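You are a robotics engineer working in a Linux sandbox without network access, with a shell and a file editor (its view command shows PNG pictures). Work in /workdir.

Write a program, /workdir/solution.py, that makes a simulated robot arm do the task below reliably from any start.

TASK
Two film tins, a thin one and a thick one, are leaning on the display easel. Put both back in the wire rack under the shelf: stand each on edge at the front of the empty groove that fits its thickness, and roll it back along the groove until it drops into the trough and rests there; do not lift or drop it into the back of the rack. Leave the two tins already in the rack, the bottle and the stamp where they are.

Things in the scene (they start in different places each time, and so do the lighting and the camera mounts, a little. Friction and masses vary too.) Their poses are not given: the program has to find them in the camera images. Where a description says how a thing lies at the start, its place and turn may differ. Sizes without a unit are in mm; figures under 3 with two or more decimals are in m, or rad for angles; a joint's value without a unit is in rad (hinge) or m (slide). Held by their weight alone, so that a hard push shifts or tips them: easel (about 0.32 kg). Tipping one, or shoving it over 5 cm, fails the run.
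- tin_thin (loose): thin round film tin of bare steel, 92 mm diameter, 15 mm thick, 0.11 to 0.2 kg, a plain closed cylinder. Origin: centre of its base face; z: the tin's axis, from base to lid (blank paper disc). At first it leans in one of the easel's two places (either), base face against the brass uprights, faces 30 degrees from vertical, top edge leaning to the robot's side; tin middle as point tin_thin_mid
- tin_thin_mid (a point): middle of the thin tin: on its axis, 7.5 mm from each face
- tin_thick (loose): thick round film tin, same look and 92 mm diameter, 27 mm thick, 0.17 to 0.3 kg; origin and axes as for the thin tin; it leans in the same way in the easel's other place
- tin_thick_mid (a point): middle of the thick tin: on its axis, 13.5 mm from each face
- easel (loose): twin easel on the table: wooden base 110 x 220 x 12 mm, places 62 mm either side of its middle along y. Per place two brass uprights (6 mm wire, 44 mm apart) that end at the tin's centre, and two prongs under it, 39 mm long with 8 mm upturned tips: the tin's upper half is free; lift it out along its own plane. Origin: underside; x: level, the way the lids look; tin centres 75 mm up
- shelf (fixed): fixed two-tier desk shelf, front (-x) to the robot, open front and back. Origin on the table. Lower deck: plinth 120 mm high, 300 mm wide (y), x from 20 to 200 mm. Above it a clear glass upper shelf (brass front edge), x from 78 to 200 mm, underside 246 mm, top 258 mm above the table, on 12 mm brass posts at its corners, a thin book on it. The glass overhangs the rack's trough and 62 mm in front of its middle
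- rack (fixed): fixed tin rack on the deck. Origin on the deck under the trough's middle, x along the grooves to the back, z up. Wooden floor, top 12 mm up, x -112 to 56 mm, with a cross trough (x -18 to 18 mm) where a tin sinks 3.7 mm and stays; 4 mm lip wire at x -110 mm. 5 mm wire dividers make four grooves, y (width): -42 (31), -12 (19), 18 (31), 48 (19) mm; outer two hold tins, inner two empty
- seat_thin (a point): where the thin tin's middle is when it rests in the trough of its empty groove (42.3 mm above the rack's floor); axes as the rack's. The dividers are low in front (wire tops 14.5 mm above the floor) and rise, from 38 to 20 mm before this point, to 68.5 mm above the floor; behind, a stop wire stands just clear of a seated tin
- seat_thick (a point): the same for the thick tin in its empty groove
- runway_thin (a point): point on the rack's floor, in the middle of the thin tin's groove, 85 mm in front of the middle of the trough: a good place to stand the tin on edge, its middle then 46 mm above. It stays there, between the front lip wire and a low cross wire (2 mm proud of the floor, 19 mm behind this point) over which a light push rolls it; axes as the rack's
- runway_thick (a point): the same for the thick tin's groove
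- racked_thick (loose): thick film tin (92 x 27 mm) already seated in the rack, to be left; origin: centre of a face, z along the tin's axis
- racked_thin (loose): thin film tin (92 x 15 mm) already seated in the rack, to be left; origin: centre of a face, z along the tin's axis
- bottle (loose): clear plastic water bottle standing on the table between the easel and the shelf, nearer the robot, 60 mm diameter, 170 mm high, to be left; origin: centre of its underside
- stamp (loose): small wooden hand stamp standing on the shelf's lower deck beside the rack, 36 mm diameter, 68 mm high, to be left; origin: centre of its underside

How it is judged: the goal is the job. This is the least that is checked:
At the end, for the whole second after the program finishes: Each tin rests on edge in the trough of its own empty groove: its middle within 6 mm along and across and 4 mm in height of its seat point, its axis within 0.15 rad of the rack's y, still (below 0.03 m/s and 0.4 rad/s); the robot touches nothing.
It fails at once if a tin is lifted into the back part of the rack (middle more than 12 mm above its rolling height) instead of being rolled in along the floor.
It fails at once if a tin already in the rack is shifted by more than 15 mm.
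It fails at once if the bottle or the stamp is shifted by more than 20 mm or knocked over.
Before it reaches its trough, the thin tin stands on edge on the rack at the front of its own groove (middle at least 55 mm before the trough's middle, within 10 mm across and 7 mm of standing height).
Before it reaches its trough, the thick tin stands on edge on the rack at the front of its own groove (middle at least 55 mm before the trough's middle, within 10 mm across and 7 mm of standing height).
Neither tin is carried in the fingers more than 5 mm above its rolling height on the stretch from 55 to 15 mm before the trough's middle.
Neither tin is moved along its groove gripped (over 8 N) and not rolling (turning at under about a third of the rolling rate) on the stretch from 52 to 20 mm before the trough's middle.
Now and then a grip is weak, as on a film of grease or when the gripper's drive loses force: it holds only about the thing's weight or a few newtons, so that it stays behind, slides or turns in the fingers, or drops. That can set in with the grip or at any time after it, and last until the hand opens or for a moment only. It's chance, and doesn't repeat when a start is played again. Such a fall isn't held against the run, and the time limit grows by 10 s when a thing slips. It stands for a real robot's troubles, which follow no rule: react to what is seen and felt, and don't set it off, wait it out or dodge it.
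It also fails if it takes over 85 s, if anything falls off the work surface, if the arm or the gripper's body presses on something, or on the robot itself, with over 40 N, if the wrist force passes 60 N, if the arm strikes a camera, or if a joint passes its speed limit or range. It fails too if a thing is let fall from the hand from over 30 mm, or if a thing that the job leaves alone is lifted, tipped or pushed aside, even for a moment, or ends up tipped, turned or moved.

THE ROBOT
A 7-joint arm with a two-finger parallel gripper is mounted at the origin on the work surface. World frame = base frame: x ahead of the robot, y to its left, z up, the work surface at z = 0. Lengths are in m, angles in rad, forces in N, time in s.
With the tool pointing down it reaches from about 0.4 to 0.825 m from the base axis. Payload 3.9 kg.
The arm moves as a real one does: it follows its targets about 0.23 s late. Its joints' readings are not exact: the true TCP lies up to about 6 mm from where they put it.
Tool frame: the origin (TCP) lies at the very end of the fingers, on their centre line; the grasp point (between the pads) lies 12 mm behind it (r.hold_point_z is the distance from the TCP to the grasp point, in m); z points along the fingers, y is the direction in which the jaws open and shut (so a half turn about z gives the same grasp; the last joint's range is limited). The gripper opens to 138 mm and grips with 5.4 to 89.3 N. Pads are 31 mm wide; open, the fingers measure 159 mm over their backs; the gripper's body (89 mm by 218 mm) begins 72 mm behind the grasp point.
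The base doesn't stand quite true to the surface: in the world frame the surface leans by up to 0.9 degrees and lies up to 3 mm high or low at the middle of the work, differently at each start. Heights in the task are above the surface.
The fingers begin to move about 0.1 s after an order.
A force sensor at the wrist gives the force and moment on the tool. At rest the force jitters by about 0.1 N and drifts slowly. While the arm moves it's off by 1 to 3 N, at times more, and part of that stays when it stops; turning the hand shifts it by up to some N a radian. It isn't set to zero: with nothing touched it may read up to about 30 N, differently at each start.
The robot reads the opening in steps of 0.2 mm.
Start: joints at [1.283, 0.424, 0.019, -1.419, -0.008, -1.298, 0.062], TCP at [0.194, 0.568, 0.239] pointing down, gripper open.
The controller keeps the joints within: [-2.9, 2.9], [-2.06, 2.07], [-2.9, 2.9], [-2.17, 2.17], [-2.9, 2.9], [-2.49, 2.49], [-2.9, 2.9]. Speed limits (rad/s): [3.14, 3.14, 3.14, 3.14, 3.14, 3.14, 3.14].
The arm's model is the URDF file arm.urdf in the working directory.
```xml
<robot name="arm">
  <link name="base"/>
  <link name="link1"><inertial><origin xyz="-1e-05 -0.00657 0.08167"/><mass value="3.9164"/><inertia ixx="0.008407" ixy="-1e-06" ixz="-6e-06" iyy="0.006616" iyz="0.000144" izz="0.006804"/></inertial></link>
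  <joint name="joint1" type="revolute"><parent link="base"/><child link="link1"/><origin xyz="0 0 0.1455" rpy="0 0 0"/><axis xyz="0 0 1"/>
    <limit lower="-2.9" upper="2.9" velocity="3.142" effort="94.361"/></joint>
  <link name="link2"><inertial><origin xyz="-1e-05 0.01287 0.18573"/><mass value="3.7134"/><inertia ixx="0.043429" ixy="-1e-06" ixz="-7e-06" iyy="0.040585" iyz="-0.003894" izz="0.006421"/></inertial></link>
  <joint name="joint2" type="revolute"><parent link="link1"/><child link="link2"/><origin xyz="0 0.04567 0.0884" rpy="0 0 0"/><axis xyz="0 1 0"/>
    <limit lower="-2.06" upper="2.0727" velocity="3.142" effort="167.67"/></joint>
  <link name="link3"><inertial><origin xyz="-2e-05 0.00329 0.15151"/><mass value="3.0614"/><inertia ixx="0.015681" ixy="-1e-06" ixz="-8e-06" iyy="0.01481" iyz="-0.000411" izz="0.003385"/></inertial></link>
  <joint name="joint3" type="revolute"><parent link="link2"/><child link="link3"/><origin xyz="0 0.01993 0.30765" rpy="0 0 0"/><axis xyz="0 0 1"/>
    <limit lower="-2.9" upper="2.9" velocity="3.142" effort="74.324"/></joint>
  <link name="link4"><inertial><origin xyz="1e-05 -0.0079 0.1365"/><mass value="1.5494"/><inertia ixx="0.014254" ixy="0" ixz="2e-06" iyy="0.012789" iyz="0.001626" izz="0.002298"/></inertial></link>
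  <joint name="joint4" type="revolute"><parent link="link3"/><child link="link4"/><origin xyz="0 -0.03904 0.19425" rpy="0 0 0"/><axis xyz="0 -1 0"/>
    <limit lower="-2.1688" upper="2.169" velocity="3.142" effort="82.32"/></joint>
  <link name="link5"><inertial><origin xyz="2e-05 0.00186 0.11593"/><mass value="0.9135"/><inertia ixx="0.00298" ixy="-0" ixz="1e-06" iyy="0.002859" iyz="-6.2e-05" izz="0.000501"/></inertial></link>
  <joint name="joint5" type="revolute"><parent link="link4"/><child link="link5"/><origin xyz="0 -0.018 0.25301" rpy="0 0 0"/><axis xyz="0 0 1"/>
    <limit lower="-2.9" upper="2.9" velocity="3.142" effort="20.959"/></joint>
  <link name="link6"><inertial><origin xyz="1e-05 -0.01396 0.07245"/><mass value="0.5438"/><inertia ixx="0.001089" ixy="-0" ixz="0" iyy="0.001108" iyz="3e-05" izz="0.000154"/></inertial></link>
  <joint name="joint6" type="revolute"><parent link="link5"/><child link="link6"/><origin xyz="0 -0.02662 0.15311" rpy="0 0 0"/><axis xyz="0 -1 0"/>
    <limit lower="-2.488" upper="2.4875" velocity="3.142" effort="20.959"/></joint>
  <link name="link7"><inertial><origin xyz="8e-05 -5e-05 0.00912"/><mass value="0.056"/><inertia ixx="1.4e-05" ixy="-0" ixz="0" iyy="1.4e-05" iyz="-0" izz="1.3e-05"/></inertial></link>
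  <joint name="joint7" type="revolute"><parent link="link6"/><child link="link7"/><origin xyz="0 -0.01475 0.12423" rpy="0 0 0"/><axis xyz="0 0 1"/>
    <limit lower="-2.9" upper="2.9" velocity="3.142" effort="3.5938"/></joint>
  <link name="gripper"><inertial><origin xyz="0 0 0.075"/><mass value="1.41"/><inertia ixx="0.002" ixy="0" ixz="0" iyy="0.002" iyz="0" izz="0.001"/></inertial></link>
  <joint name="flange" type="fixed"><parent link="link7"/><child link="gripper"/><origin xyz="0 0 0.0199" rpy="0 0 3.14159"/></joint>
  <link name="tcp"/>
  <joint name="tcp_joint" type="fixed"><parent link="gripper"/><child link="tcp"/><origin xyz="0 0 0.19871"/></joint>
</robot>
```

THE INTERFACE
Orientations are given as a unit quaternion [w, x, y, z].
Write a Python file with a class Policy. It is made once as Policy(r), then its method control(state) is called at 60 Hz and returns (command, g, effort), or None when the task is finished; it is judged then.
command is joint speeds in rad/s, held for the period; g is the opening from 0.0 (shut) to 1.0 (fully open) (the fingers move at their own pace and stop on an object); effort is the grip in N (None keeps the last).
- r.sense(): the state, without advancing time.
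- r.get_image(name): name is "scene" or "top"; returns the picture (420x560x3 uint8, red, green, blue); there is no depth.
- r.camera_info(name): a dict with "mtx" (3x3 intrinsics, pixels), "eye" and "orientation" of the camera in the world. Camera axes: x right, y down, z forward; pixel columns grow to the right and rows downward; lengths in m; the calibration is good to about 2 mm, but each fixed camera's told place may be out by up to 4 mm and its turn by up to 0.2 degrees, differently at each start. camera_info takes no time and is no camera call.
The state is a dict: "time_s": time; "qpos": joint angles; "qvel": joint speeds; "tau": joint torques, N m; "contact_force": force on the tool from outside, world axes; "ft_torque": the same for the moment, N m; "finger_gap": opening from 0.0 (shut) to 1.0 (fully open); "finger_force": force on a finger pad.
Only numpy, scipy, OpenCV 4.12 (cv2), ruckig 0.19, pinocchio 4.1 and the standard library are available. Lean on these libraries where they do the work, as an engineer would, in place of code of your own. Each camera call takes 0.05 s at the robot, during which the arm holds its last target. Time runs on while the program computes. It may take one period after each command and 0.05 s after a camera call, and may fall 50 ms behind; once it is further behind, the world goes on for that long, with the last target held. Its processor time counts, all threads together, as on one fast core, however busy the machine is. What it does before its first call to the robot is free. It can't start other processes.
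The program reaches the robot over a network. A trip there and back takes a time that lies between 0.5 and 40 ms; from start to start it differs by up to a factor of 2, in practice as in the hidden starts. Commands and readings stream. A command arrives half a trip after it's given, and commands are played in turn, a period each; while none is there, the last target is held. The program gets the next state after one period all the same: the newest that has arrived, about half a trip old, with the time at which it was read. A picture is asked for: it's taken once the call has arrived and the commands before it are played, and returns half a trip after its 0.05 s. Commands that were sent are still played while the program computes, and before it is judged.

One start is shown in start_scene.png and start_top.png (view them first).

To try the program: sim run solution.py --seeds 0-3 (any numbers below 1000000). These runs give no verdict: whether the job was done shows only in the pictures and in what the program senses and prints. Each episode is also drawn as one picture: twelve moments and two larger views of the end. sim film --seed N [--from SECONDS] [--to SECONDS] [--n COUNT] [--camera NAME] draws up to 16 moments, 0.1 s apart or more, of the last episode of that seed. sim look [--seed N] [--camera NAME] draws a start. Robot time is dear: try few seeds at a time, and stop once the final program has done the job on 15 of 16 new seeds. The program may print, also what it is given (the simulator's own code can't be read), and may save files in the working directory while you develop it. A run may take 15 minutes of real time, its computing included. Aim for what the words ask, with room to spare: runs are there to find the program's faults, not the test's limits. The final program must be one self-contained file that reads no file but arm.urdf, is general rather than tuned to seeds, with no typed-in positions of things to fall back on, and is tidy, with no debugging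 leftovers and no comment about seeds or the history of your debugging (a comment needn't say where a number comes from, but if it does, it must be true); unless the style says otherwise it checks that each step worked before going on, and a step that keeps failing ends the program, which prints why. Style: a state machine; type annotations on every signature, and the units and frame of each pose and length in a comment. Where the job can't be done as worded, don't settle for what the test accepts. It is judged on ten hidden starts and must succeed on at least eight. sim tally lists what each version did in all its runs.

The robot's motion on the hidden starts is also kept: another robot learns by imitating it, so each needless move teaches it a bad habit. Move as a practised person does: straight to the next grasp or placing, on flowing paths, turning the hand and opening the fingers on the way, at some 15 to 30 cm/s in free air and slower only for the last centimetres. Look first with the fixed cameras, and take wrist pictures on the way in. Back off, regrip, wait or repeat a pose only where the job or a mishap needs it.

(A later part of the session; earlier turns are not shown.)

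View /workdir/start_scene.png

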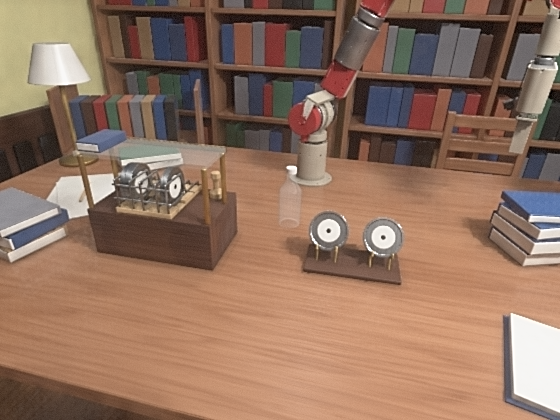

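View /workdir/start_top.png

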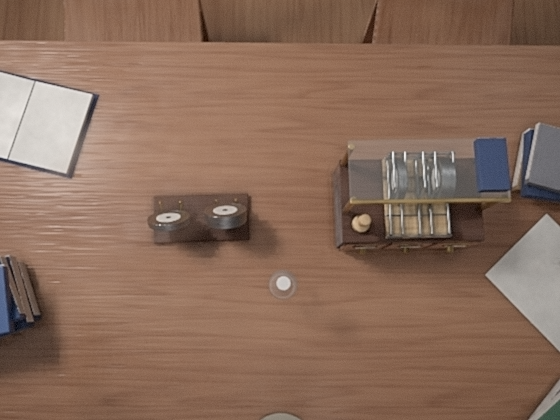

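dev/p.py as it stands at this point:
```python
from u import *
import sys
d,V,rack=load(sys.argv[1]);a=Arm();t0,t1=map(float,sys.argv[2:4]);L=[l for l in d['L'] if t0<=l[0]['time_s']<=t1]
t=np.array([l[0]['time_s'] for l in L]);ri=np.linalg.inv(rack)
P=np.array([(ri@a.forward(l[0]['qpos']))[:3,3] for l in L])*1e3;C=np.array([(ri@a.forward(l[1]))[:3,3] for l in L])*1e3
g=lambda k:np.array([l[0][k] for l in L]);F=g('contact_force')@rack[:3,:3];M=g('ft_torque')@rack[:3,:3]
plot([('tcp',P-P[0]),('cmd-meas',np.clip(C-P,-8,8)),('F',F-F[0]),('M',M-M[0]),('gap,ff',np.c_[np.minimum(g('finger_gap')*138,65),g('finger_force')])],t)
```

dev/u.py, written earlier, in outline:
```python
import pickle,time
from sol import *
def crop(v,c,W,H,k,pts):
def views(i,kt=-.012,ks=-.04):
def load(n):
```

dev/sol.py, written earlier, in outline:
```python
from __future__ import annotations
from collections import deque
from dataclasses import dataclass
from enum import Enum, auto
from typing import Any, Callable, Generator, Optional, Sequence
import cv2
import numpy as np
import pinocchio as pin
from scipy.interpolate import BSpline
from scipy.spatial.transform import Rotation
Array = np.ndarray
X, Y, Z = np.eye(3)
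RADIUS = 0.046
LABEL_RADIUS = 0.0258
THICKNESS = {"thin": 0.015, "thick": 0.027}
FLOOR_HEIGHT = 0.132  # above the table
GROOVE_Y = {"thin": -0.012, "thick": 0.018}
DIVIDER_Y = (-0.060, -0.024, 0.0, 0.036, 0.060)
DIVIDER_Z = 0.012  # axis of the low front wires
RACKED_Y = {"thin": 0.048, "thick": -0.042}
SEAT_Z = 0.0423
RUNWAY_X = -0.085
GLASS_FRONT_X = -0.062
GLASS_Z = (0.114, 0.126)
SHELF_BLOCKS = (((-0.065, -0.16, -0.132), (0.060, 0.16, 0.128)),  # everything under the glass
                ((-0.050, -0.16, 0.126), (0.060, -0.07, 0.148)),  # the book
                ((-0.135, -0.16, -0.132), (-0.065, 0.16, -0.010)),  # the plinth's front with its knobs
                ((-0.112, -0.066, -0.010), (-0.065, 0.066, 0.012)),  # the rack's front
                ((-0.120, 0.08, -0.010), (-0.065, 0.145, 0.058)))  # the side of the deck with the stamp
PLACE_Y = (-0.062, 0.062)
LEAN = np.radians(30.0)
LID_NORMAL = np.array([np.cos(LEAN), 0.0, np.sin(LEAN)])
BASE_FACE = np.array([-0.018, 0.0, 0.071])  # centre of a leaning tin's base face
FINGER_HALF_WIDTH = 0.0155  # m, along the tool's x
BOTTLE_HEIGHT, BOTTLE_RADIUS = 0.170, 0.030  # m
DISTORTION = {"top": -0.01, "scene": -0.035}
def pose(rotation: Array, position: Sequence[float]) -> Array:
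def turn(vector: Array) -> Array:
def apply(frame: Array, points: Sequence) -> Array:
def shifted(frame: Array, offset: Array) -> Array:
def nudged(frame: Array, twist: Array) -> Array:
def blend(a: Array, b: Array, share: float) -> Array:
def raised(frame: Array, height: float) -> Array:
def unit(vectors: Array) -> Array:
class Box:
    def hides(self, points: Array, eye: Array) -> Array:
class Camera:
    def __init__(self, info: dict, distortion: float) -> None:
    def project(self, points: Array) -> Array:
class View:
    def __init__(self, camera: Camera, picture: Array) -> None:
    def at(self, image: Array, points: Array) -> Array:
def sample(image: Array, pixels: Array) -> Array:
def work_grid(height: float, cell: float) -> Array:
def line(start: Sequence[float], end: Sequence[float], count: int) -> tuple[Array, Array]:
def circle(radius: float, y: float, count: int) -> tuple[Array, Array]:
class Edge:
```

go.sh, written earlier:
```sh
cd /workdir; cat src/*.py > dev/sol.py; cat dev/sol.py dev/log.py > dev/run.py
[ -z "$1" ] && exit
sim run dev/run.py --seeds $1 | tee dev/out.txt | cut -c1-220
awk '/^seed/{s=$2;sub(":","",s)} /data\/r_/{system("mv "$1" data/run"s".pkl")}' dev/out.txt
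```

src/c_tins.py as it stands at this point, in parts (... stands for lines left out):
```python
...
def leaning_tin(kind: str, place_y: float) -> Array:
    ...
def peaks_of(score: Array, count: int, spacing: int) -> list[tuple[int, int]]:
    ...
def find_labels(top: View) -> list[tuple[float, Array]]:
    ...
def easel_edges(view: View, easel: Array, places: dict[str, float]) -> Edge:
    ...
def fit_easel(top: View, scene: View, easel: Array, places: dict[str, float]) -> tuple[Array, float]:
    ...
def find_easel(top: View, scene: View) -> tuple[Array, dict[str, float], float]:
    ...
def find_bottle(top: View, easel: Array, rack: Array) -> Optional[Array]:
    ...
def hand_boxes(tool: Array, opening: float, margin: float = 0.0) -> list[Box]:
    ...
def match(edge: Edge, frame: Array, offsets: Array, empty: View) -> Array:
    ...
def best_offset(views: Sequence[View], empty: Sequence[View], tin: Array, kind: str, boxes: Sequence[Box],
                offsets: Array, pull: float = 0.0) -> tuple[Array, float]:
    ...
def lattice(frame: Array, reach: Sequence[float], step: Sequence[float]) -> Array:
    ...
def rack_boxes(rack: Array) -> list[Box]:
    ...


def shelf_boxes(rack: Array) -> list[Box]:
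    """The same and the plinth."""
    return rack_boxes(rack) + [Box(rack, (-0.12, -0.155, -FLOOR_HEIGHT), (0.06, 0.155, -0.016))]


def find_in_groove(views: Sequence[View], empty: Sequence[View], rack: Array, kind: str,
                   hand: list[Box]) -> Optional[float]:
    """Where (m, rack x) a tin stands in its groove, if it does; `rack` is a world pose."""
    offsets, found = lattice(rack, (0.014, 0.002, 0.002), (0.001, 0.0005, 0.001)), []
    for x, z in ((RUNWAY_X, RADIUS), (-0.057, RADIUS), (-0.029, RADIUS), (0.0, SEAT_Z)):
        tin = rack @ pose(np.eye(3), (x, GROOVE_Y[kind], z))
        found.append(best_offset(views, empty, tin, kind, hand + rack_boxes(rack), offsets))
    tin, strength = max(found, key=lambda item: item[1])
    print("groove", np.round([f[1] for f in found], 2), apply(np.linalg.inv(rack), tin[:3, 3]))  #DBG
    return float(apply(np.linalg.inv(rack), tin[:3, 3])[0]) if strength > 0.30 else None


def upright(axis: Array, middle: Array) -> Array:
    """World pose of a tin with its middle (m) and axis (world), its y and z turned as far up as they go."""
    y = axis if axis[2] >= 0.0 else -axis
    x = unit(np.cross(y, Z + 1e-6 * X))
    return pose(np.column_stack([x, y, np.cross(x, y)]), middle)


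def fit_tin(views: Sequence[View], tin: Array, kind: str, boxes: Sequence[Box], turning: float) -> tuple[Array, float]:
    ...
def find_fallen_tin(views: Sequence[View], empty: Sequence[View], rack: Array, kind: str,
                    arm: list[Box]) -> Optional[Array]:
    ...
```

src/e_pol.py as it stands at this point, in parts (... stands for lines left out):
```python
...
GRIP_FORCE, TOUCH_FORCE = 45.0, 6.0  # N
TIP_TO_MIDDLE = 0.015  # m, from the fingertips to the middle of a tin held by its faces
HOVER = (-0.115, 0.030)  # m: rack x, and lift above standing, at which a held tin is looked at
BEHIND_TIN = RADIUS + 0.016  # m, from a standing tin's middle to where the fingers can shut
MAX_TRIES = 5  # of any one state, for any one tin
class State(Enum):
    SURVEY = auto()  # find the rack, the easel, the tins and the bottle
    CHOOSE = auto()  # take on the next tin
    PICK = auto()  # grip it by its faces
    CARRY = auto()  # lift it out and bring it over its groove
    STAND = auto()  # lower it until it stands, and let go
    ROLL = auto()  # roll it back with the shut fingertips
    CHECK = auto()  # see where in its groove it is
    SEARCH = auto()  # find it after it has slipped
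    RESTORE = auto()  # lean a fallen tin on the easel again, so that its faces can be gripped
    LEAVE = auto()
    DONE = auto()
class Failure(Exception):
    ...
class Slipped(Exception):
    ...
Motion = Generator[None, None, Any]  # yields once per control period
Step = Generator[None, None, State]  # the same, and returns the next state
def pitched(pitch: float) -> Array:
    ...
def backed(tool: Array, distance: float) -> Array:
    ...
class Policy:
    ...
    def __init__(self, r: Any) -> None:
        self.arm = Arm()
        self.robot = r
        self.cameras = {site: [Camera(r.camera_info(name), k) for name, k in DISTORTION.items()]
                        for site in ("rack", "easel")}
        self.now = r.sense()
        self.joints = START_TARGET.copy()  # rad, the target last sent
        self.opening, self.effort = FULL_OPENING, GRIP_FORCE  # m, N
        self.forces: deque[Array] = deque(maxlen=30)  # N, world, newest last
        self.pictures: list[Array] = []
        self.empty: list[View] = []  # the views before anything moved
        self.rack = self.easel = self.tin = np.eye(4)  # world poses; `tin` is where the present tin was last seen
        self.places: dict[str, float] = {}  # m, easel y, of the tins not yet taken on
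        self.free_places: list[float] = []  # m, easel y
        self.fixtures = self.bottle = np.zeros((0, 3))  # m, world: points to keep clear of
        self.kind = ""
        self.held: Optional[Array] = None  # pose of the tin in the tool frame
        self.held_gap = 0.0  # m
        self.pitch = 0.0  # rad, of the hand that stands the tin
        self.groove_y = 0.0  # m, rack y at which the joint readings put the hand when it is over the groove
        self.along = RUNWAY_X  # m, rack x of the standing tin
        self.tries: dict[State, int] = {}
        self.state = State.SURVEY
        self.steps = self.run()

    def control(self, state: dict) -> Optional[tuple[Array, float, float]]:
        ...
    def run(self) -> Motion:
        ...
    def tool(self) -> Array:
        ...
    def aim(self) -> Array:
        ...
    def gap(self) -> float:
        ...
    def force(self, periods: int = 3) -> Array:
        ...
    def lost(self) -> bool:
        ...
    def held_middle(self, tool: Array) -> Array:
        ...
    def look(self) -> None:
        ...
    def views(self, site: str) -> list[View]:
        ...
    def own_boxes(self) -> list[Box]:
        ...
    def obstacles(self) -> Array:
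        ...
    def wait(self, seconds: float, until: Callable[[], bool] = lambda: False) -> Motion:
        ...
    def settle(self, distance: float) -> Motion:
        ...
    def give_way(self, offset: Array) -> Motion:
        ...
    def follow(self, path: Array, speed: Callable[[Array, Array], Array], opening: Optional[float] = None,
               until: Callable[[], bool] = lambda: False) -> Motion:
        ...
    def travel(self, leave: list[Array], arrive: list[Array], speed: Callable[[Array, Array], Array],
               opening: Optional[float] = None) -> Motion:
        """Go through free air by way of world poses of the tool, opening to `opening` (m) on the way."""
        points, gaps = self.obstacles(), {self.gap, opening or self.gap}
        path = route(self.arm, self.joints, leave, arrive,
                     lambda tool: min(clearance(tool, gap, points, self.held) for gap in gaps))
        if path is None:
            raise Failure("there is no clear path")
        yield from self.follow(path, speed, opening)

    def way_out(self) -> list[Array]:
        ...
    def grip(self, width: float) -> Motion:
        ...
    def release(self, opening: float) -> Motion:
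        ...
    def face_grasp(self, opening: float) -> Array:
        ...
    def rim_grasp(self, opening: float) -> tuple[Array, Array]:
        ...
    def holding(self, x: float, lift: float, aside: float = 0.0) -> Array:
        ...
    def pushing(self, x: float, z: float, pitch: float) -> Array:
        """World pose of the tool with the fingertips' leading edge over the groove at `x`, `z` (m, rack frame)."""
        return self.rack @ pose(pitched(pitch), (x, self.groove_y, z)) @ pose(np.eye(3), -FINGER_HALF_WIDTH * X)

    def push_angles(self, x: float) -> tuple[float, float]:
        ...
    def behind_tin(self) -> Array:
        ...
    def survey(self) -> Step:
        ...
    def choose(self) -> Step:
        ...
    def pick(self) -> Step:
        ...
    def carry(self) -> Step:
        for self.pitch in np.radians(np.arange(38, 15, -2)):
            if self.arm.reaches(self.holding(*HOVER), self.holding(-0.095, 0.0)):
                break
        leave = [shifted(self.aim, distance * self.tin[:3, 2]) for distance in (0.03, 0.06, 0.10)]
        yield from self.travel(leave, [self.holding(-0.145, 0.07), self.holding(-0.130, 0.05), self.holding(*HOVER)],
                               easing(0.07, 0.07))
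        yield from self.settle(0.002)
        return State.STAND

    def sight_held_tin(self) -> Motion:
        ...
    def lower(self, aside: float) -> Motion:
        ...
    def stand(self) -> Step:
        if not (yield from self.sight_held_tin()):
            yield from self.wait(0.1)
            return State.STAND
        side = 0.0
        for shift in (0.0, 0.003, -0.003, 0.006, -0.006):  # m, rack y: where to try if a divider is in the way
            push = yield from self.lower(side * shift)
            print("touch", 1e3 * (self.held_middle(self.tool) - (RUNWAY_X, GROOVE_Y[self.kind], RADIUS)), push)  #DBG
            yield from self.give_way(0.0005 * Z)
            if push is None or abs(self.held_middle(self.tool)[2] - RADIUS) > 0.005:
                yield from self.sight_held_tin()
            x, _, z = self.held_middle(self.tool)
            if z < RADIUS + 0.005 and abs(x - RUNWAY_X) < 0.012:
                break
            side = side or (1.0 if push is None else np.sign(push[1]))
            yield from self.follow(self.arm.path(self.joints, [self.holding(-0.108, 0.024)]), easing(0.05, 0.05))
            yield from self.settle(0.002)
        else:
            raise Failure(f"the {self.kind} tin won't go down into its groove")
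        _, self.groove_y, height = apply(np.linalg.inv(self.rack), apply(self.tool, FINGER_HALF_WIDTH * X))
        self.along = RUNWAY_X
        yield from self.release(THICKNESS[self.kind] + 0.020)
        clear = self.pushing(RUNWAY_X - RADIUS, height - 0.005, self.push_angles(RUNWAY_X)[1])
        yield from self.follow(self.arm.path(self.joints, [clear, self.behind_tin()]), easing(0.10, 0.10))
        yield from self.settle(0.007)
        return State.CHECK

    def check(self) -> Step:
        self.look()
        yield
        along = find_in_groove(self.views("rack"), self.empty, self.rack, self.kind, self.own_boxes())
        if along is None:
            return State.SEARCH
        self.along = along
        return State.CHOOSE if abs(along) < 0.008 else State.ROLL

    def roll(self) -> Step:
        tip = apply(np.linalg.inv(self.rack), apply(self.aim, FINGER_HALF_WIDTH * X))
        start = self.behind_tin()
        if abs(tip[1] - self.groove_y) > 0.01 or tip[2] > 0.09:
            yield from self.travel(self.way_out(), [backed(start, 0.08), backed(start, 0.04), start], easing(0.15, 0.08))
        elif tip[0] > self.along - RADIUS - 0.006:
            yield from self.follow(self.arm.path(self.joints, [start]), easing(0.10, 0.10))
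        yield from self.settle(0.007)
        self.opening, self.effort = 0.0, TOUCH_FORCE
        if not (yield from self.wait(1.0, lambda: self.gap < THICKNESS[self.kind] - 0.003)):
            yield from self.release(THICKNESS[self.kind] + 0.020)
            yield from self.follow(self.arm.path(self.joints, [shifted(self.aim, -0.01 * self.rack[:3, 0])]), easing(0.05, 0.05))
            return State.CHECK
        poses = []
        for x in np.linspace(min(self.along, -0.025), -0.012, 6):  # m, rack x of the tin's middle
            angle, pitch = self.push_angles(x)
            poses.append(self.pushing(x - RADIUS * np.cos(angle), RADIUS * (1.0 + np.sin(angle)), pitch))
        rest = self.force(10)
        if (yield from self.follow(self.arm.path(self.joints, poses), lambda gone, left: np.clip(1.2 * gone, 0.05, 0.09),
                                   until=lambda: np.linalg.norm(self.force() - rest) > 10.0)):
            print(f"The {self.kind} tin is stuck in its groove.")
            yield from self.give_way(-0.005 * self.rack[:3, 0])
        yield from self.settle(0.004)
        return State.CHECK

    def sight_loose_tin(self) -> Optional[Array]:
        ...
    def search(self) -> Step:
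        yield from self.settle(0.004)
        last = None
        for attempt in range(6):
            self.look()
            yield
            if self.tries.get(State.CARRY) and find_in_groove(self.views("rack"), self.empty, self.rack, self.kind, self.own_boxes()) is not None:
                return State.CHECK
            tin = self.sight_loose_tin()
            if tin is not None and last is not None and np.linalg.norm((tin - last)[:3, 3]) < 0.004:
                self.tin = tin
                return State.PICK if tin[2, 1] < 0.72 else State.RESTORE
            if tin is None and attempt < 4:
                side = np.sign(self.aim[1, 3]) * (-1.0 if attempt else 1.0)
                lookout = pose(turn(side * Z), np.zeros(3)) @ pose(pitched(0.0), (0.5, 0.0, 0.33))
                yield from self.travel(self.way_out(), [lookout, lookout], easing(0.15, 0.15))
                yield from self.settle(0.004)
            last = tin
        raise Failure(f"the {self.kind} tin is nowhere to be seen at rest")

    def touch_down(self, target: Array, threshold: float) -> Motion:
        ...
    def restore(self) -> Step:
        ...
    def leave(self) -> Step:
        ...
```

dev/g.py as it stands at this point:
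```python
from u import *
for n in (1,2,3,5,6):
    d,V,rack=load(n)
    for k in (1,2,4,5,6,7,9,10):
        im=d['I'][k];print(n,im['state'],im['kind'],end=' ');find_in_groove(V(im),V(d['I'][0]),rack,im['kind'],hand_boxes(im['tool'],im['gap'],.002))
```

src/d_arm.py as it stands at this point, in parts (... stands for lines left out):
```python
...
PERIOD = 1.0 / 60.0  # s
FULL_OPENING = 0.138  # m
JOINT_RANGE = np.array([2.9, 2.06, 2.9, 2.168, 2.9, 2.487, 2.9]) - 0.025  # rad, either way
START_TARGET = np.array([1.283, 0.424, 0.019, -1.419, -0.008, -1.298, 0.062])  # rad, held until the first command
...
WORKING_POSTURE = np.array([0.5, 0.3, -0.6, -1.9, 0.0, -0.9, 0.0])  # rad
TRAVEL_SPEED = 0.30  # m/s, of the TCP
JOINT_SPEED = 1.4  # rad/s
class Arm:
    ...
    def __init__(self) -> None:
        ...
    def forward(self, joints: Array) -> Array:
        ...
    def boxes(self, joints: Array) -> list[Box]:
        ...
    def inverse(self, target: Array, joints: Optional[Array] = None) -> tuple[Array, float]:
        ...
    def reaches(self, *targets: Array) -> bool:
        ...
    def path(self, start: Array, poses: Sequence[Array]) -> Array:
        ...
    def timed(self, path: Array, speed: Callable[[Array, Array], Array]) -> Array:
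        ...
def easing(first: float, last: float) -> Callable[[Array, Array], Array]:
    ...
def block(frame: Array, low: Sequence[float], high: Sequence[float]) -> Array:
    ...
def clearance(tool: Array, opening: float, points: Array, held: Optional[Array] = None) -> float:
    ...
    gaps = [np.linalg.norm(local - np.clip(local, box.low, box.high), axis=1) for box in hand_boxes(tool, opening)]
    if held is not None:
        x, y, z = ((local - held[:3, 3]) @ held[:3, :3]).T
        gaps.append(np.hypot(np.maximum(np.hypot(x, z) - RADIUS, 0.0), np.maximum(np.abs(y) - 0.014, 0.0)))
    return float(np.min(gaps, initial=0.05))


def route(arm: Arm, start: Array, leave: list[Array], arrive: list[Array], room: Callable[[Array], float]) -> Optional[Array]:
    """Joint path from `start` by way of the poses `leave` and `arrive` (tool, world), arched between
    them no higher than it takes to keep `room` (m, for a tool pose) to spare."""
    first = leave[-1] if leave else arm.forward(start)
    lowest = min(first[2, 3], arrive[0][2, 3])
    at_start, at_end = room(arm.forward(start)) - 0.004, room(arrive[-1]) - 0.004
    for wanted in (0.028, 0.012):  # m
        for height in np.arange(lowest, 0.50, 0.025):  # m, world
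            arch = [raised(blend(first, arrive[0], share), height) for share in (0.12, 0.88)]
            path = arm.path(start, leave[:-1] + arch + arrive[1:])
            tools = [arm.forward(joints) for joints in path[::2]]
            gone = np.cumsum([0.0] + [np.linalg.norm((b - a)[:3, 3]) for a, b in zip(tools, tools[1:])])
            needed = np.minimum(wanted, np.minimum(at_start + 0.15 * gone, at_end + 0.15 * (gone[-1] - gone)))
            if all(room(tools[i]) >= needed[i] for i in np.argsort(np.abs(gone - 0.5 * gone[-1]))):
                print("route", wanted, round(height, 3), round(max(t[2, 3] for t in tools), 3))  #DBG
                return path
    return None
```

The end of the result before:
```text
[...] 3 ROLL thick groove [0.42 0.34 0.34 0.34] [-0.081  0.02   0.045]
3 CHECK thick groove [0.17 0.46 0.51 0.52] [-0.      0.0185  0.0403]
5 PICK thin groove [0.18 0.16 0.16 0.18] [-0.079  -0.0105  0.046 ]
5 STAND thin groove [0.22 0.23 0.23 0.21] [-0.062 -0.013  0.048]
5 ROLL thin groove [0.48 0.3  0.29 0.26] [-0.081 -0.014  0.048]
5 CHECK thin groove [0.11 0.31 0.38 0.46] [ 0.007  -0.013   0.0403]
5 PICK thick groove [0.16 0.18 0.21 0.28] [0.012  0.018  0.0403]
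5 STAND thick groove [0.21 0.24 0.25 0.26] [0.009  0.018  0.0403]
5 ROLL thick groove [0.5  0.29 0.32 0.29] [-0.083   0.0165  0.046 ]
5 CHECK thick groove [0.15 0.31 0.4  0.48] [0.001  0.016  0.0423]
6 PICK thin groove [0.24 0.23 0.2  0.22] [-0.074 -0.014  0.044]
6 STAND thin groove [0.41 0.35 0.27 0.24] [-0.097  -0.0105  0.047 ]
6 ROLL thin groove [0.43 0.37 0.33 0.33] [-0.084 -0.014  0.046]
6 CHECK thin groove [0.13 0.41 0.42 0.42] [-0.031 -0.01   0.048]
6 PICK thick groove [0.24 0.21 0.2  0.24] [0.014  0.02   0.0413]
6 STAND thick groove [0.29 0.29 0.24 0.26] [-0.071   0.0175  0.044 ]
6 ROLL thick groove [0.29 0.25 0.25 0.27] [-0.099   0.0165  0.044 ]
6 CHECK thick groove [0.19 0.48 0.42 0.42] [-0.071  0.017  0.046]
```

```bash
cd /workdir; python3 - <<'E'
c=open('src/c_tins.py').read()
a=c.index("def find_in_groove");b=c.index("def upright")
c=c[:a]+'''def is_seated(views: Sequence[View], empty: Sequence[View], rack: Array, kind: str) -> bool:
    """Whether a tin's seat now shows a rim like those of the racked tins, level with them; `rack` is a world pose."""
    shifts = np.arange(-0.040, 0.0161, 0.002)  # m, rack x
    across = np.array([-0.003, 0.0, 0.003])[:, None] * Y
    unlike = np.zeros((2, len(shifts)))
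    for view, before in zip(views, empty):
        rim = circle(RADIUS, 0.0, 90)[0]
        rim = rim[(rim @ unit(apply(np.linalg.inv(rack), view.camera.eye) * (X + Z)) > 0.3 * RADIUS) & (rim[:, 0] > -0.03)]
        rim = rim[:, None] + across + SEAT_Z * Z
        for row, picture in enumerate((view, before)):
            for own, known in ((picture.light, view.light), (6.0 * picture.grey, 6.0 * view.grey)):
                racked = np.mean([view.at(known, apply(rack, rim + y * Y)).mean(-1) for y in RACKED_Y.values()], 0)
                seen = view.at(own, apply(rack, rim + GROOVE_Y[kind] * Y + shifts[:, None, None, None] * X)).mean(-1)
                unlike[row] += np.abs(seen - racked).mean(-1)
    best = unlike[0].argmin()
    print("seat %.0f" % (1e3 * shifts[best]), np.round([unlike[0, best] / unlike[1, best], unlike[0, best], unlike[0, :12].min()], 2))  #DBG
    return bool(abs(shifts[best]) < 0.009 and unlike[0, best] < 0.7 * unlike[1, best])


def find_in_groove(views: Sequence[View], empty: Sequence[View], rack: Array, kind: str,
                   hand: list[Box], needed: float) -> Optional[float]:
    """Where (m, rack x) a tin stands in its groove, if it matches as well as `needed`; `rack` is a world pose."""
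    if is_seated(views, empty, rack, kind):
        return 0.0
    offsets, found = lattice(rack, (0.012, 0.002, 0.002), (0.001, 0.0005, 0.001)), []
    for x in (RUNWAY_X, -0.057, -0.032):
        tin = rack @ pose(np.eye(3), (x, GROOVE_Y[kind], RADIUS))
        tin, strength = best_offset(views, empty, tin, kind, hand + rack_boxes(rack), offsets)
        found.append((strength + 0.03, x) if x == RUNWAY_X else (strength, (np.linalg.inv(rack) @ tin)[0, 3]))
    print("groove", np.round(found, 3).ravel())  #DBG
    strength, x = max(found)
    return x if strength > needed else None


'''+c[b:]
open('src/c_tins.py','w').write(c)
s=open('src/e_pol.py').read()
s=s.replace("self.kind, self.own_boxes())\n        if along","self.kind, self.own_boxes(), 0.34)\n        if along").replace("self.kind, self.own_boxes()) is not","self.kind, self.own_boxes(), 0.40) is not")
open('src/e_pol.py','w').write(s)
E
sh dev/go.sh; sed -i "s/find_in_groove(.*/is_seated(V(im),V(d['I'][0]),rack,im['kind'])/; s/(1,2,4,5,6,7,9,10)/(4,5,6,9,10)/" dev/g.py; python3 dev/g.py; sh dev/go.sh 4-6
```

```text
1 ROLL thick seat -40 [0.77 0.93 0.93]
1 CHECK thick seat 0 [0.11 0.13 0.51]
1 PICK thin seat 0 [0.97 0.76 0.85]
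1 ROLL thin seat 0 [0.94 0.71 0.81]
1 CHECK thin seat 0 [0.18 0.13 0.5 ]
2 ROLL thin seat 0 [0.83 0.7  0.83]
2 CHECK thin seat 0 [0.17 0.14 0.58]
2 PICK thick seat 0 [0.98 1.02 1.1 ]
2 ROLL thick seat -34 [0.68 0.85 0.85]
2 CHECK thick seat 0 [0.1  0.11 0.61]
3 ROLL thin seat 16 [0.91 0.64 0.78]
3 CHECK thin seat 0 [0.19 0.14 0.58]
3 PICK thick seat 10 [0.84 0.83 1.04]
3 ROLL thick seat 2 [0.78 0.78 0.9 ]
3 CHECK thick seat 0 [0.15 0.15 0.6 ]
5 ROLL thin seat 6 [0.87 0.5  0.74]
5 CHECK thin seat 0 [0.25 0.15 0.69]
5 PICK thick seat 2 [0.86 0.74 0.92]
5 ROLL thick seat 2 [0.71 0.65 0.82]
5 CHECK thick seat 0 [0.22 0.2  0.67]
6 ROLL thin seat 14 [1.06 0.9  0.92]
6 CHECK thin seat -4 [0.76 0.66 0.8 ]
6 PICK thick seat 12 [1.01 1.   1.18]
6 ROLL thick seat 12 [1.09 1.1  1.16]
6 CHECK thick seat -8 [0.77 0.82 0.86]
seed 4: ran (27.71 s, 0.42 s of it while the program computed)
  peaks (forces smoothed over 0.04 s; joint_speed as a share of its limit): {'wrist_N': 5.63, 'joint_speed': 0.46}
  printed:
    0.0 SURVEY
    survey 0.75 0.63 [0.6373 0.1703 0.1333] [ 0.5458 -0.2636  0.0038] [0.44 0.02 0.17]
    swing 0.0 0.05
    route 0.028 0.287 0.288
    0.0 PICK
    route 0.012 0.253 0.249
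    5.1 CARRY
    8.0 STAND
    seen [-8.  -2.8  3. ] 0.58
    touch [-0.9352 -0.053   3.4261] [-1.114  -1.7023  4.1391]
    11.0 CHECK
    seat -2 [0.8  0.69 0.85]
    groove [ 0.545 -0.085  0.43  -0.065  0.332 -0.034]
    11.1 ROLL
    13.4 CHECK
    seat 0 [0.2  0.17 0.59]
    easel 0.5780081357234986
    swing 0.0 0.05
    route 0.028 0.289 0.282
    13.5 PICK
    route 0.028 0.356 0.348
    16.7 CARRY
    20.0 STAND
    seen [-9. -2. -1.] 0.54
    touch [ 1.6314  0.7941 -0.2373] [-1.2093 -1.3533  3.0056]
    23.1 CHECK
    seat 0 [0.73 0.79 0.83]
    groove [ 0.522 -0.085  0.436 -0.059  0.338 -0.044]
    23.2 ROLL
    25.5 CHECK
    seat 0 [0.11 0.12 0.57]
    25.6 LEAVE
    Both tins rest in the trough.
    26.4 DONE
    data/r_320441.pkl
seed 5: ran (23.66 s, 0.44 s of it while the program computed)
  peaks (forces smoothed over 0.04 s; joint_speed as a share of its limit): {'wrist_N': 5.96, 'joint_speed': 0.63}
  printed:
    0.0 SURVEY
    survey 0.70 0.70 [ 0.6437 -0.2258  0.1297] [0.5622 0.1923 0.0016] [ 0.374 -0.054  0.17 ]
    swing 0.0 0.05
    route 0.028 0.184 0.239
    0.0 PICK
    route 0.028 0.351 0.335
    3.4 CARRY
    6.9 STAND
    seen [-2. -0.  8.] 0.43
    touch [ 0.6939 -0.4243  1.5084] [-0.4749  0.1928  3.3688]
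    10.1 CHECK
    seat 6 [0.87 0.51 0.74]
    groove [ 0.543 -0.085  0.31  -0.063  0.287 -0.034]
    10.2 ROLL
    12.5 CHECK
    seat 2 [0.29 0.17 0.73]
    easel 0.6641419101875279
    swing -5.0 0.05
    route 0.028 0.238 0.225
    12.6 PICK
    route 0.028 0.305 0.286
    15.6 CARRY
    18.7 STAND
    seen [-3.   0.8  2. ] 0.41
    touch [ 0.7065 -0.4625  0.4551] [-0.3872  0.2314  3.0409]
    21.8 CHECK
    seat 2 [0.69 0.62 0.8 ]
    21.9 LEAVE
    Both tins rest in the trough.
    22.4 DONE
    data/r_317803.pkl
seed 6: ran (26.17 s, 0.49 s of it while the program computed)
  peaks (forces smoothed over 0.04 s; joint_speed as a share of its limit): {'wrist_N': 5.7, 'joint_speed': 0.47}
  printed:
    0.0 SURVEY
    survey 0.76 0.54 [0.6826 0.1411 0.1317] [ 0.487  -0.1686  0.0016] [0.438 0.022 0.17 ]
    swing 0.0 0.05
    route 0.028 0.235 0.241
    0.0 PICK
    route 0.012 0.226 0.247
    4.8 CARRY
    7.4 STAND
    seen [-6.  -1.2  2. ] 0.59
    touch [0.5676 0.3826 1.2681] [-0.5389 -0.7439  3.0936]
    10.4 CHECK
    seat -16 [0.87 0.84 0.84]
    groove [ 0.566 -0.085  0.491 -0.059  0.371 -0.044]
    10.5 ROLL
    12.8 CHECK
    seat 0 [0.12 0.1  0.59]
    easel 0.5555410782073812
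    swing 14.999999999999998 0.05
    route 0.028 0.211 0.223
    12.9 PICK
    route 0.028 0.305 0.29
    15.9 CARRY
    18.6 STAND
    seen [-5.  -1.2  2. ] 0.62
    touch [0.3488 0.4478 1.4628] [-0.5883 -0.0296  3.0904]
    21.5 CHECK
    seat -40 [0.69 0.86 0.86]
    groove [ 0.537 -0.085  0.428 -0.064  0.337 -0.04 ]
    21.7 ROLL
    24.0 CHECK
    seat 0 [0.16 0.17 0.56]
    24.1 LEAVE
    Both tins rest in the trough.
    24.9 DONE
    data/r_359022.pkl
seed 4 drawn, picture: /workdir/pics/film_17_4.png
seed 5 drawn, picture: /workdir/pics/film_17_5.png
seed 6 drawn, picture: /workdir/pics/film_17_6.png
3 run
```

```bash
cd /workdir; python3 - <<'E'
c=open('src/c_tins.py').read()
c=c.replace("unlike[0, best] < 0.7 * unlike[1, best]","unlike[0, best] < min(0.5 * unlike[1, best], 0.4)")
open('src/c_tins.py','w').write(c)
s=open('src/d_arm.py').read()
s=s.replace("room: Callable[[Array], float]) -> Optional[Array]:","\n          room: Callable[[Array], Array]) -> Optional[Array]:").replace("arrive: list[Array], \n","arrive: list[Array],\n")
s=s.replace("to keep `room` (m, for a tool pose) to spare","to keep clear. `room` gives a pose's distances (m) from obstacles")
s=s.replace("for wanted in (0.028, 0.012):  # m","for wanted, slope in ((0.030, 0.15), (0.020, 0.06)):  # m in passing; m gained per m from either end").replace("0.15 * gone","slope * gone").replace("0.15 * (gone","slope * (gone")
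s=s.replace("            needed = np.minimum(wanted, np.minimum(at_start + slope * gone, at_end + slope * (gone[-1] - gone)))","            gain = slope * gone[:, None]\n            needed = np.minimum(wanted, np.minimum(at_start + gain, at_end + gain[-1] - gain))").replace("all(room(tools[i]) >= needed[i] for","all(np.all(room(tools[i]) >= needed[i]) for")
open('src/d_arm.py','w').write(s)
s=open('src/e_pol.py').read()
s=s.replace('''        path = route(self.arm, self.joints, leave, arrive,
                     lambda tool: min(clearance(tool, gap, points, self.held) for gap in gaps))
''','''
        def room(tool: Array) -> Array:
            return np.array([min(clearance(tool, gap, group, self.held) for gap in gaps)
                             for group in (points, self.bottle)])

        path = route(self.arm, self.joints, leave, arrive, room)
''')
s=s.replace("self.holding(-0.145, 0.07), self.holding(-0.130, 0.05)","self.holding(-0.160, 0.07), self.holding(-0.138, 0.05)")
s=s.replace("        self.along = RUNWAY_X  # m, rack x of","        self.lead = 0.0  # m, rack x: how far the hand is thought to be ahead of its readings\n        self.along = RUNWAY_X  # m, rack x of")
s=s.replace("(x, self.groove_y, z))","(x - self.lead, self.groove_y, z))")
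s=s.replace("        side = 0.0\n","        self.lead = float(np.clip(0.5 * (self.held_middle(self.aim)[0] - HOVER[0]), -0.004, 0.004))\n        side = 0.0\n")
s=s.replace("        poses = []\n        for x in np.linspace(min(self.along, -0.025), -0.012, 6):","        poses, end = [], -0.012 if self.tries[State.ROLL] == 1 else -0.004\n        for x in np.linspace(min(self.along, -0.025), end, 6):")
open('src/e_pol.py','w').write(s)
E
sed -i 's/| cut -c1-220/| grep -v "drawn\\|data.r_\\|^    [0-9.]* \\(SURVEY\\|CHECK\\|ROLL\\|LEAVE\\|STAND\\|CARRY\\|DONE\\|PICK\\)$" | sed "s,peaks.*limit),," | cut -c1-200/' dev/go.sh
sh dev/go.sh 7-14
```

```text
seed 7: ran (26.68 s, 0.44 s of it while the program computed)
  : {'wrist_N': 6.29, 'joint_speed': 0.44}
  printed:
    survey 0.72 0.67 [ 0.6354 -0.1822  0.1307] [0.5609 0.2399 0.0025] [0.384 0.01  0.17 ]
    swing 10.0 0.0483268993553051
    route 0.03 0.185 0.239
    route 0.03 0.278 0.276
    seen [-9.  -0.4  6. ] 0.46
    touch [-0.2512 -0.1787  2.041 ] [-0.5871  0.4898  3.561 ]
    seat 16 [0.95 0.67 0.83]
    groove [ 0.474 -0.085  0.31  -0.058  0.284 -0.042]
    seat 0 [0.17 0.13 0.63]
    easel 0.7050071116164961
    swing -25.0 0.05
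    route 0.03 0.257 0.238
    route 0.03 0.307 0.291
    seen [-7.  -1.6  3. ] 0.41
    touch [-0.4388 -0.2413  2.4778] [-0.9361  0.4903  3.7506]
    seat -2 [0.73 0.72 0.81]
    groove [ 0.5   -0.085  0.359 -0.05   0.333 -0.042]
    seat 0 [0.19 0.19 0.61]
    Both tins rest in the trough.
seed 8: ran (27.51 s, 0.57 s of it while the program computed)
  : {'wrist_N': 15.73, 'joint_speed': 0.46}
  printed:
    survey 0.74 0.62 [0.6121 0.2448 0.1304] [ 0.5591 -0.1644 -0.0002] [ 0.378 -0.024  0.17 ]
    swing 0.0 0.05
    route 0.03 0.286 0.288
    route 0.02 0.202 0.247
    seen [ 0.  -0.8  1. ] 0.57
    touch [ 3.5533  1.0781 -0.5528] [-0.9965 -1.1388  4.5948]
    seat -2 [0.83 0.83 0.94]
    groove [ 0.562 -0.085  0.438 -0.068  0.329 -0.044]
    seat 0 [0.17 0.16 0.63]
    easel 0.7771873547389432
    swing 25.0 0.027557804822501156
    route 0.03 0.276 0.256
    route 0.02 0.251 0.248
    seen [-0.  -1.2  1. ] 0.51
    touch [4.4892 0.3864 0.1974] [-1.2719 -0.8769  4.2794]
    seat 2 [0.68 0.66 0.8 ]
    groove [ 0.562 -0.085  0.46  -0.069  0.366 -0.044]
    seat 0 [0.17 0.16 0.69]
    Both tins rest in the trough.
seed 9: ran (25.66 s, 0.43 s of it while the program computed)
  : {'wrist_N': 4.44, 'joint_speed': 0.58}
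  printed:
    survey 0.73 0.70 [ 0.6978 -0.1498  0.1314] [0.5506 0.2452 0.0028] [ 0.396 -0.002  0.17 ]
    swing -10.0 0.05
    route 0.03 0.189 0.239
    route 0.03 0.306 0.29
    seen [1. 2. 1.] 0.42
    touch [ 2.7476 -0.867  -1.0142] [-0.8748  0.3004  3.9919]
    seat -40 [0.7  0.94 0.94]
    groove [ 0.546 -0.085  0.396 -0.069  0.341 -0.028]
    seat 0 [0.15 0.17 0.63]
    easel 0.7115474400598917
    swing 10.0 0.03211530084343922
    route 0.03 0.211 0.226
    route 0.03 0.279 0.276
    seen [-1.   2.4  2. ] 0.5
    touch [ 1.865  -0.6849 -0.3581] [-0.5437 -0.1149  3.5014]
    seat 0 [0.89 0.62 0.76]
    groove [ 0.542 -0.085  0.345 -0.058  0.372 -0.022]
    seat 0 [0.2  0.13 0.55]
    Both tins rest in the trough.
seed 10: ran (30.94 s, 0.45 s of it while the program computed)
  : {'wrist_N': 6.91, 'joint_speed': 0.45}
  printed:
    survey 0.75 0.64 [0.6537 0.1879 0.1319] [ 0.5447 -0.2495  0.0009] [0.396 0.    0.17 ]
    swing 0.0 0.05
    route 0.03 0.259 0.253
    route 0.03 0.325 0.305
    seen [-1.  -0.8  0. ] 0.56
    touch [1.9648 0.7701 0.1596] [-1.2914 -1.7639  3.0737]
    seat 0 [0.83 0.84 0.97]
    groove [ 0.6   -0.085  0.424 -0.069  0.328 -0.026]
    seat 0 [0.16 0.16 0.62]
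    easel 0.649414137783898
    swing 0.0 0.05
    route 0.03 0.187 0.224
    route 0.03 0.253 0.249
    The thick tin slipped from the fingers in CARRY.
    17.8 SEARCH
    seat 0 [0.99 1.04 1.16]
    groove [ 0.208 -0.085  0.149 -0.05   0.172 -0.025]
    on easel 0.6712754725522029 [ 0.5262 -0.1907  0.076 ] [0.8598 0.1084 0.4989]
    seat 0 [1.   1.05 1.16]
    groove [ 0.209 -0.085  0.156 -0.046  0.169 -0.033]
    on easel 0.6687060651402986 [ 0.5263 -0.1908  0.0759] [0.8599 0.108  0.499 ]
    swing 0.0 0.05
    route 0.03 0.184 0.202
    route 0.03 0.251 0.247
    seen [-3.  -0.4  2. ] 0.56
    touch [3.3632 1.0933 0.2107] [-1.0416 -1.0744  3.0189]
    seat -2 [0.71 0.8  0.81]
    groove [ 0.51  -0.085  0.416 -0.069  0.334 -0.044]
    seat 0 [0.12 0.14 0.62]
    Both tins rest in the trough.
seed 11: ran (27.59 s, 0.47 s of it while the program computed)
  : {'wrist_N': 8.01, 'joint_speed': 0.48}
  printed:
    survey 0.74 0.68 [0.6287 0.1778 0.1293] [ 0.4688 -0.203   0.0003] [0.386 0.038 0.17 ]
    swing 5.0 0.05
    route 0.03 0.233 0.239
    route 0.02 0.25 0.256
    seen [-5.  -2.8 -1. ] 0.54
    touch [1.3504 0.7796 0.4437] [-0.9946 -1.2075  3.5997]
    seat -40 [0.74 0.83 0.83]
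    groove [ 0.567 -0.085  0.449 -0.058  0.373 -0.044]
    seat 0 [0.13 0.14 0.55]
    easel 0.6932716240521938
    swing 25.0 0.05
    route 0.03 0.179 0.231
    route 0.03 0.329 0.303
    seen [-4.  -1.6 -1. ] 0.51
    touch [ 2.3986  0.9703 -0.1205] [-1.4438 -2.376   3.4583]
    seat -36 [0.72 0.88 0.88]
    groove [ 0.551 -0.085  0.458 -0.067  0.334 -0.025]
    seat 0 [0.15 0.17 0.59]
    Both tins rest in the trough.
seed 12: ran (25.98 s, 0.42 s of it while the program computed)
  : {'wrist_N': 5.72, 'joint_speed': 0.45}
  printed:
    survey 0.69 0.68 [ 0.6739 -0.2184  0.133 ] [0.4763 0.1968 0.0009] [ 0.402 -0.01   0.17 ]
    swing 0.0 0.05
    route 0.03 0.184 0.239
    route 0.03 0.275 0.261
    seen [-2.   2.8  0. ] 0.46
    touch [-0.0497  0.1642  0.8514] [-0.7771  0.1437  3.1914]
    seat -4 [0.9  0.42 0.56]
    groove [ 0.517 -0.085  0.301 -0.069  0.267 -0.023]
    seat 2 [0.42 0.19 0.52]
    easel 0.6606015234792453
    swing -20.0 0.05
    route 0.03 0.232 0.221
    route 0.03 0.305 0.281
    seen [-3.  2. -2.] 0.46
    touch [ 0.6947  0.1344 -0.8398] [-0.6583 -0.0029  3.132 ]
    seat 2 [0.77 0.54 0.69]
    groove [ 0.491 -0.085  0.311 -0.069  0.295 -0.021]
    seat 0 [0.24 0.17 0.61]
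    Both tins rest in the trough.
seed 13: ran (27.22 s, 0.42 s of it while the program computed)
  : {'wrist_N': 7.4, 'joint_speed': 0.58}
  printed:
    survey 0.73 0.60 [ 0.5639 -0.1913  0.131 ] [0.5277 0.257  0.0018] [0.442 0.034 0.17 ]
    swing 0.0 0.05
    route 0.03 0.185 0.239
    route 0.03 0.351 0.356
    seen [-6.  -0.8  1. ] 0.42
    touch [ 1.0886 -0.8396 -1.2844] [-1.0184 -2.0393  3.1498]
    seat 12 [0.86 0.61 0.79]
    groove [ 0.499 -0.085  0.333 -0.064  0.294 -0.036]
    seat 0 [0.34 0.25 0.64]
    easel 0.5962179199014314
    swing -5.0 0.05
    route 0.03 0.313 0.297
    route 0.03 0.33 0.325
    seen [-3.  2.  2.] 0.43
    touch [1.1639 0.7246 0.49  ] [-0.7129  0.3804  3.2268]
    seat 0 [0.68 0.75 0.8 ]
    groove [ 0.485 -0.085  0.32  -0.047  0.32  -0.027]
    seat 0 [0.18 0.2  0.63]
    Both tins rest in the trough.
seed 14: ran (26.15 s, 0.41 s of it while the program computed)
  : {'wrist_N': 5.68, 'joint_speed': 0.46}
  printed:
    survey 0.70 0.66 [ 0.6599 -0.2176  0.1324] [0.4866 0.1739 0.0011] [ 0.388 -0.008  0.17 ]
    swing -25.0 0.05
    route 0.03 0.177 0.239
    route 0.03 0.327 0.298
    seen [ 0.   1.6 -1. ] 0.42
    touch [ 1.0326 -0.2559  1.0794] [-1.1345 -0.1742  3.4009]
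    seat 0 [0.9  0.49 0.59]
    groove [ 0.512 -0.085  0.272 -0.069  0.224 -0.031]
    seat 0 [0.21 0.11 0.47]
    easel 0.6414372013370149
    swing -45.0 0.05
    route 0.03 0.285 0.254
    route 0.03 0.33 0.295
    seen [-1.   3.2 -2. ] 0.39
    touch [1.2628 0.0437 0.829 ] [-0.6254 -0.0862  3.0095]
    seat 2 [0.74 0.57 0.73]
    groove [ 0.488 -0.085  0.286 -0.049  0.301 -0.035]
    seat 0 [0.18 0.14 0.47]
    Both tins rest in the trough.
8 run
```

```bash
cd /workdir; python3 dev/p.py 8 3.5 15; cat > dev/sw.py <<'E'
from u import *
import sol
a=Arm();rng=np.random.default_rng(0)
S=[(rng.uniform(.465,.57),rng.uniform(.16,.27),np.radians(rng.uniform(-22,22)),rng.choice(PLACE_Y)) for _ in range(150)]
for side in(1,-1):
 for q3 in (0,-.2,-.35,-.6,-.9):
  sol.WORKING_POSTURE[2]=q3;sol.WORKING_POSTURE[0]=-q3;r=[]
  for x,y,w,p in S:
    tin=pose(turn(w*Z),[x,side*y,0])@leaning_tin('thin',p);b=90
    for s in range(0,50,5):
        up=tin[:3,:3]@turn(-side*np.radians(s)*Y)@Z;j=side*tin[:3,1];g=pose(np.c_[np.cross(up,j),j,-up],tin[:3,3]+.017*up)
        if a.reaches(g,backed(g,.05),shifted(g,.05*tin[:3,2])): b=s;break
    r.append(b)
  print(side,q3,np.percentile(r,[25,50,75,90,100]))
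E
python3 dev/sw.py; cat > dev/pk.py <<'E'
from u import *
import sys
for n in sys.argv[1:]:
    d=pickle.load(open(f'data/run{n}.pkl','rb'));L=d['L'];F=np.array([l[0]['contact_force'] for l in L]);t=np.array([l[0]['time_s'] for l in L])
    from scipy.ndimage import median_filter
    e=np.linalg.norm(F-median_filter(F,(91,1)),axis=1);o=[]
    while e.max()>5:
        i=e.argmax();o.append('%.1fs %s %.0fN'%(t[i],L[i][3],e[i]));e[max(i-30,0):i+30]=0
    v=np.abs([l[0]['qvel'] for l in L]);i,j=np.unravel_index(v.argmax(),v.shape);print(n,o,'vmax',t[i],j+1,v.max().round(2))
E
python3 dev/pk.py 4 5 6 7 8 9 10 11 12 13 14
```

View /workdir/pics/b.png

```text
1 0 [15.  25.  35.  49.5 90. ]
1 -0.2 [10.   20.   33.75 45.   90.  ]
1 -0.35 [10.  17.5 30.  40.  90. ]
1 -0.6 [ 5. 15. 25. 35. 90.]
1 -0.9 [ 0.  5. 15. 25. 90.]
-1 0 [ 0.  5. 15. 25. 90.]
-1 -0.2 [ 0.  5. 10. 20. 90.]
-1 -0.35 [ 0.  0. 10. 15. 45.]
-1 -0.6 [ 0.   0.   5.  10.5 40. ]
-1 -0.9 [ 0.  0.  0. 10. 35.]
4 ['9.8s STAND 7N', '14.1s PICK 6N', '15.5s PICK 6N', '16.7s PICK 6N', '5.2s CARRY 5N', '26.1s LEAVE 5N'] vmax 15.475 5 1.45
5 ['17.7s CARRY 10N', '15.5s PICK 9N', '3.4s PICK 8N', '8.9s STAND 8N', '20.7s STAND 6N'] vmax 17.6833 7 1.54
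6 ['9.4s STAND 7N', '17.9s CARRY 7N', '17.2s CARRY 6N', '20.5s STAND 5N', '13.6s PICK 5N'] vmax 17.1667 5 1.48
7 ['15.8s PICK 8N', '9.1s STAND 8N', '20.8s STAND 6N', '3.7s CARRY 6N', '17.7s CARRY 6N', '14.7s PICK 5N'] vmax 2.4333 7 1.39
8 ['21.8s STAND 18N', '9.9s STAND 16N', '14.2s PICK 6N', '25.9s LEAVE 5N'] vmax 18.375 5 1.46
9 ['3.6s CARRY 6N', '8.6s STAND 6N', '13.7s PICK 6N', '5.6s CARRY 6N', '20.0s STAND 5N'] vmax 13.8083 7 1.61
10 ['20.3s CARRY 10N', '25.2s STAND 9N', '14.6s PICK 7N', '5.8s CARRY 6N', '17.7s CARRY 6N'] vmax 21.4917 5 1.4
11 ['21.9s STAND 10N', '9.8s STAND 9N', '7.1s CARRY 6N', '19.1s CARRY 6N', '15.8s PICK 6N', '14.1s PICK 5N', '4.8s CARRY 5N', '17.0s CARRY 5N', '4.0s PICK 5N'] vmax 17.9833 1 1.49
12 ['8.4s STAND 8N', '14.1s PICK 7N', '20.2s STAND 7N', '16.1s CARRY 5N', '4.0s CARRY 5N'] vmax 17.175 5 1.33
13 ['8.8s STAND 10N', '21.3s STAND 9N', '14.8s PICK 8N', '18.5s CARRY 7N', '20.5s STAND 6N', '13.7s PICK 5N', '6.1s CARRY 5N'] vmax 13.65 5 1.79
14 ['8.5s STAND 8N', '20.4s STAND 8N', '3.2s CARRY 6N', '14.1s PICK 6N', '17.5s CARRY 5N'] vmax 17.2417 5 1.44
```

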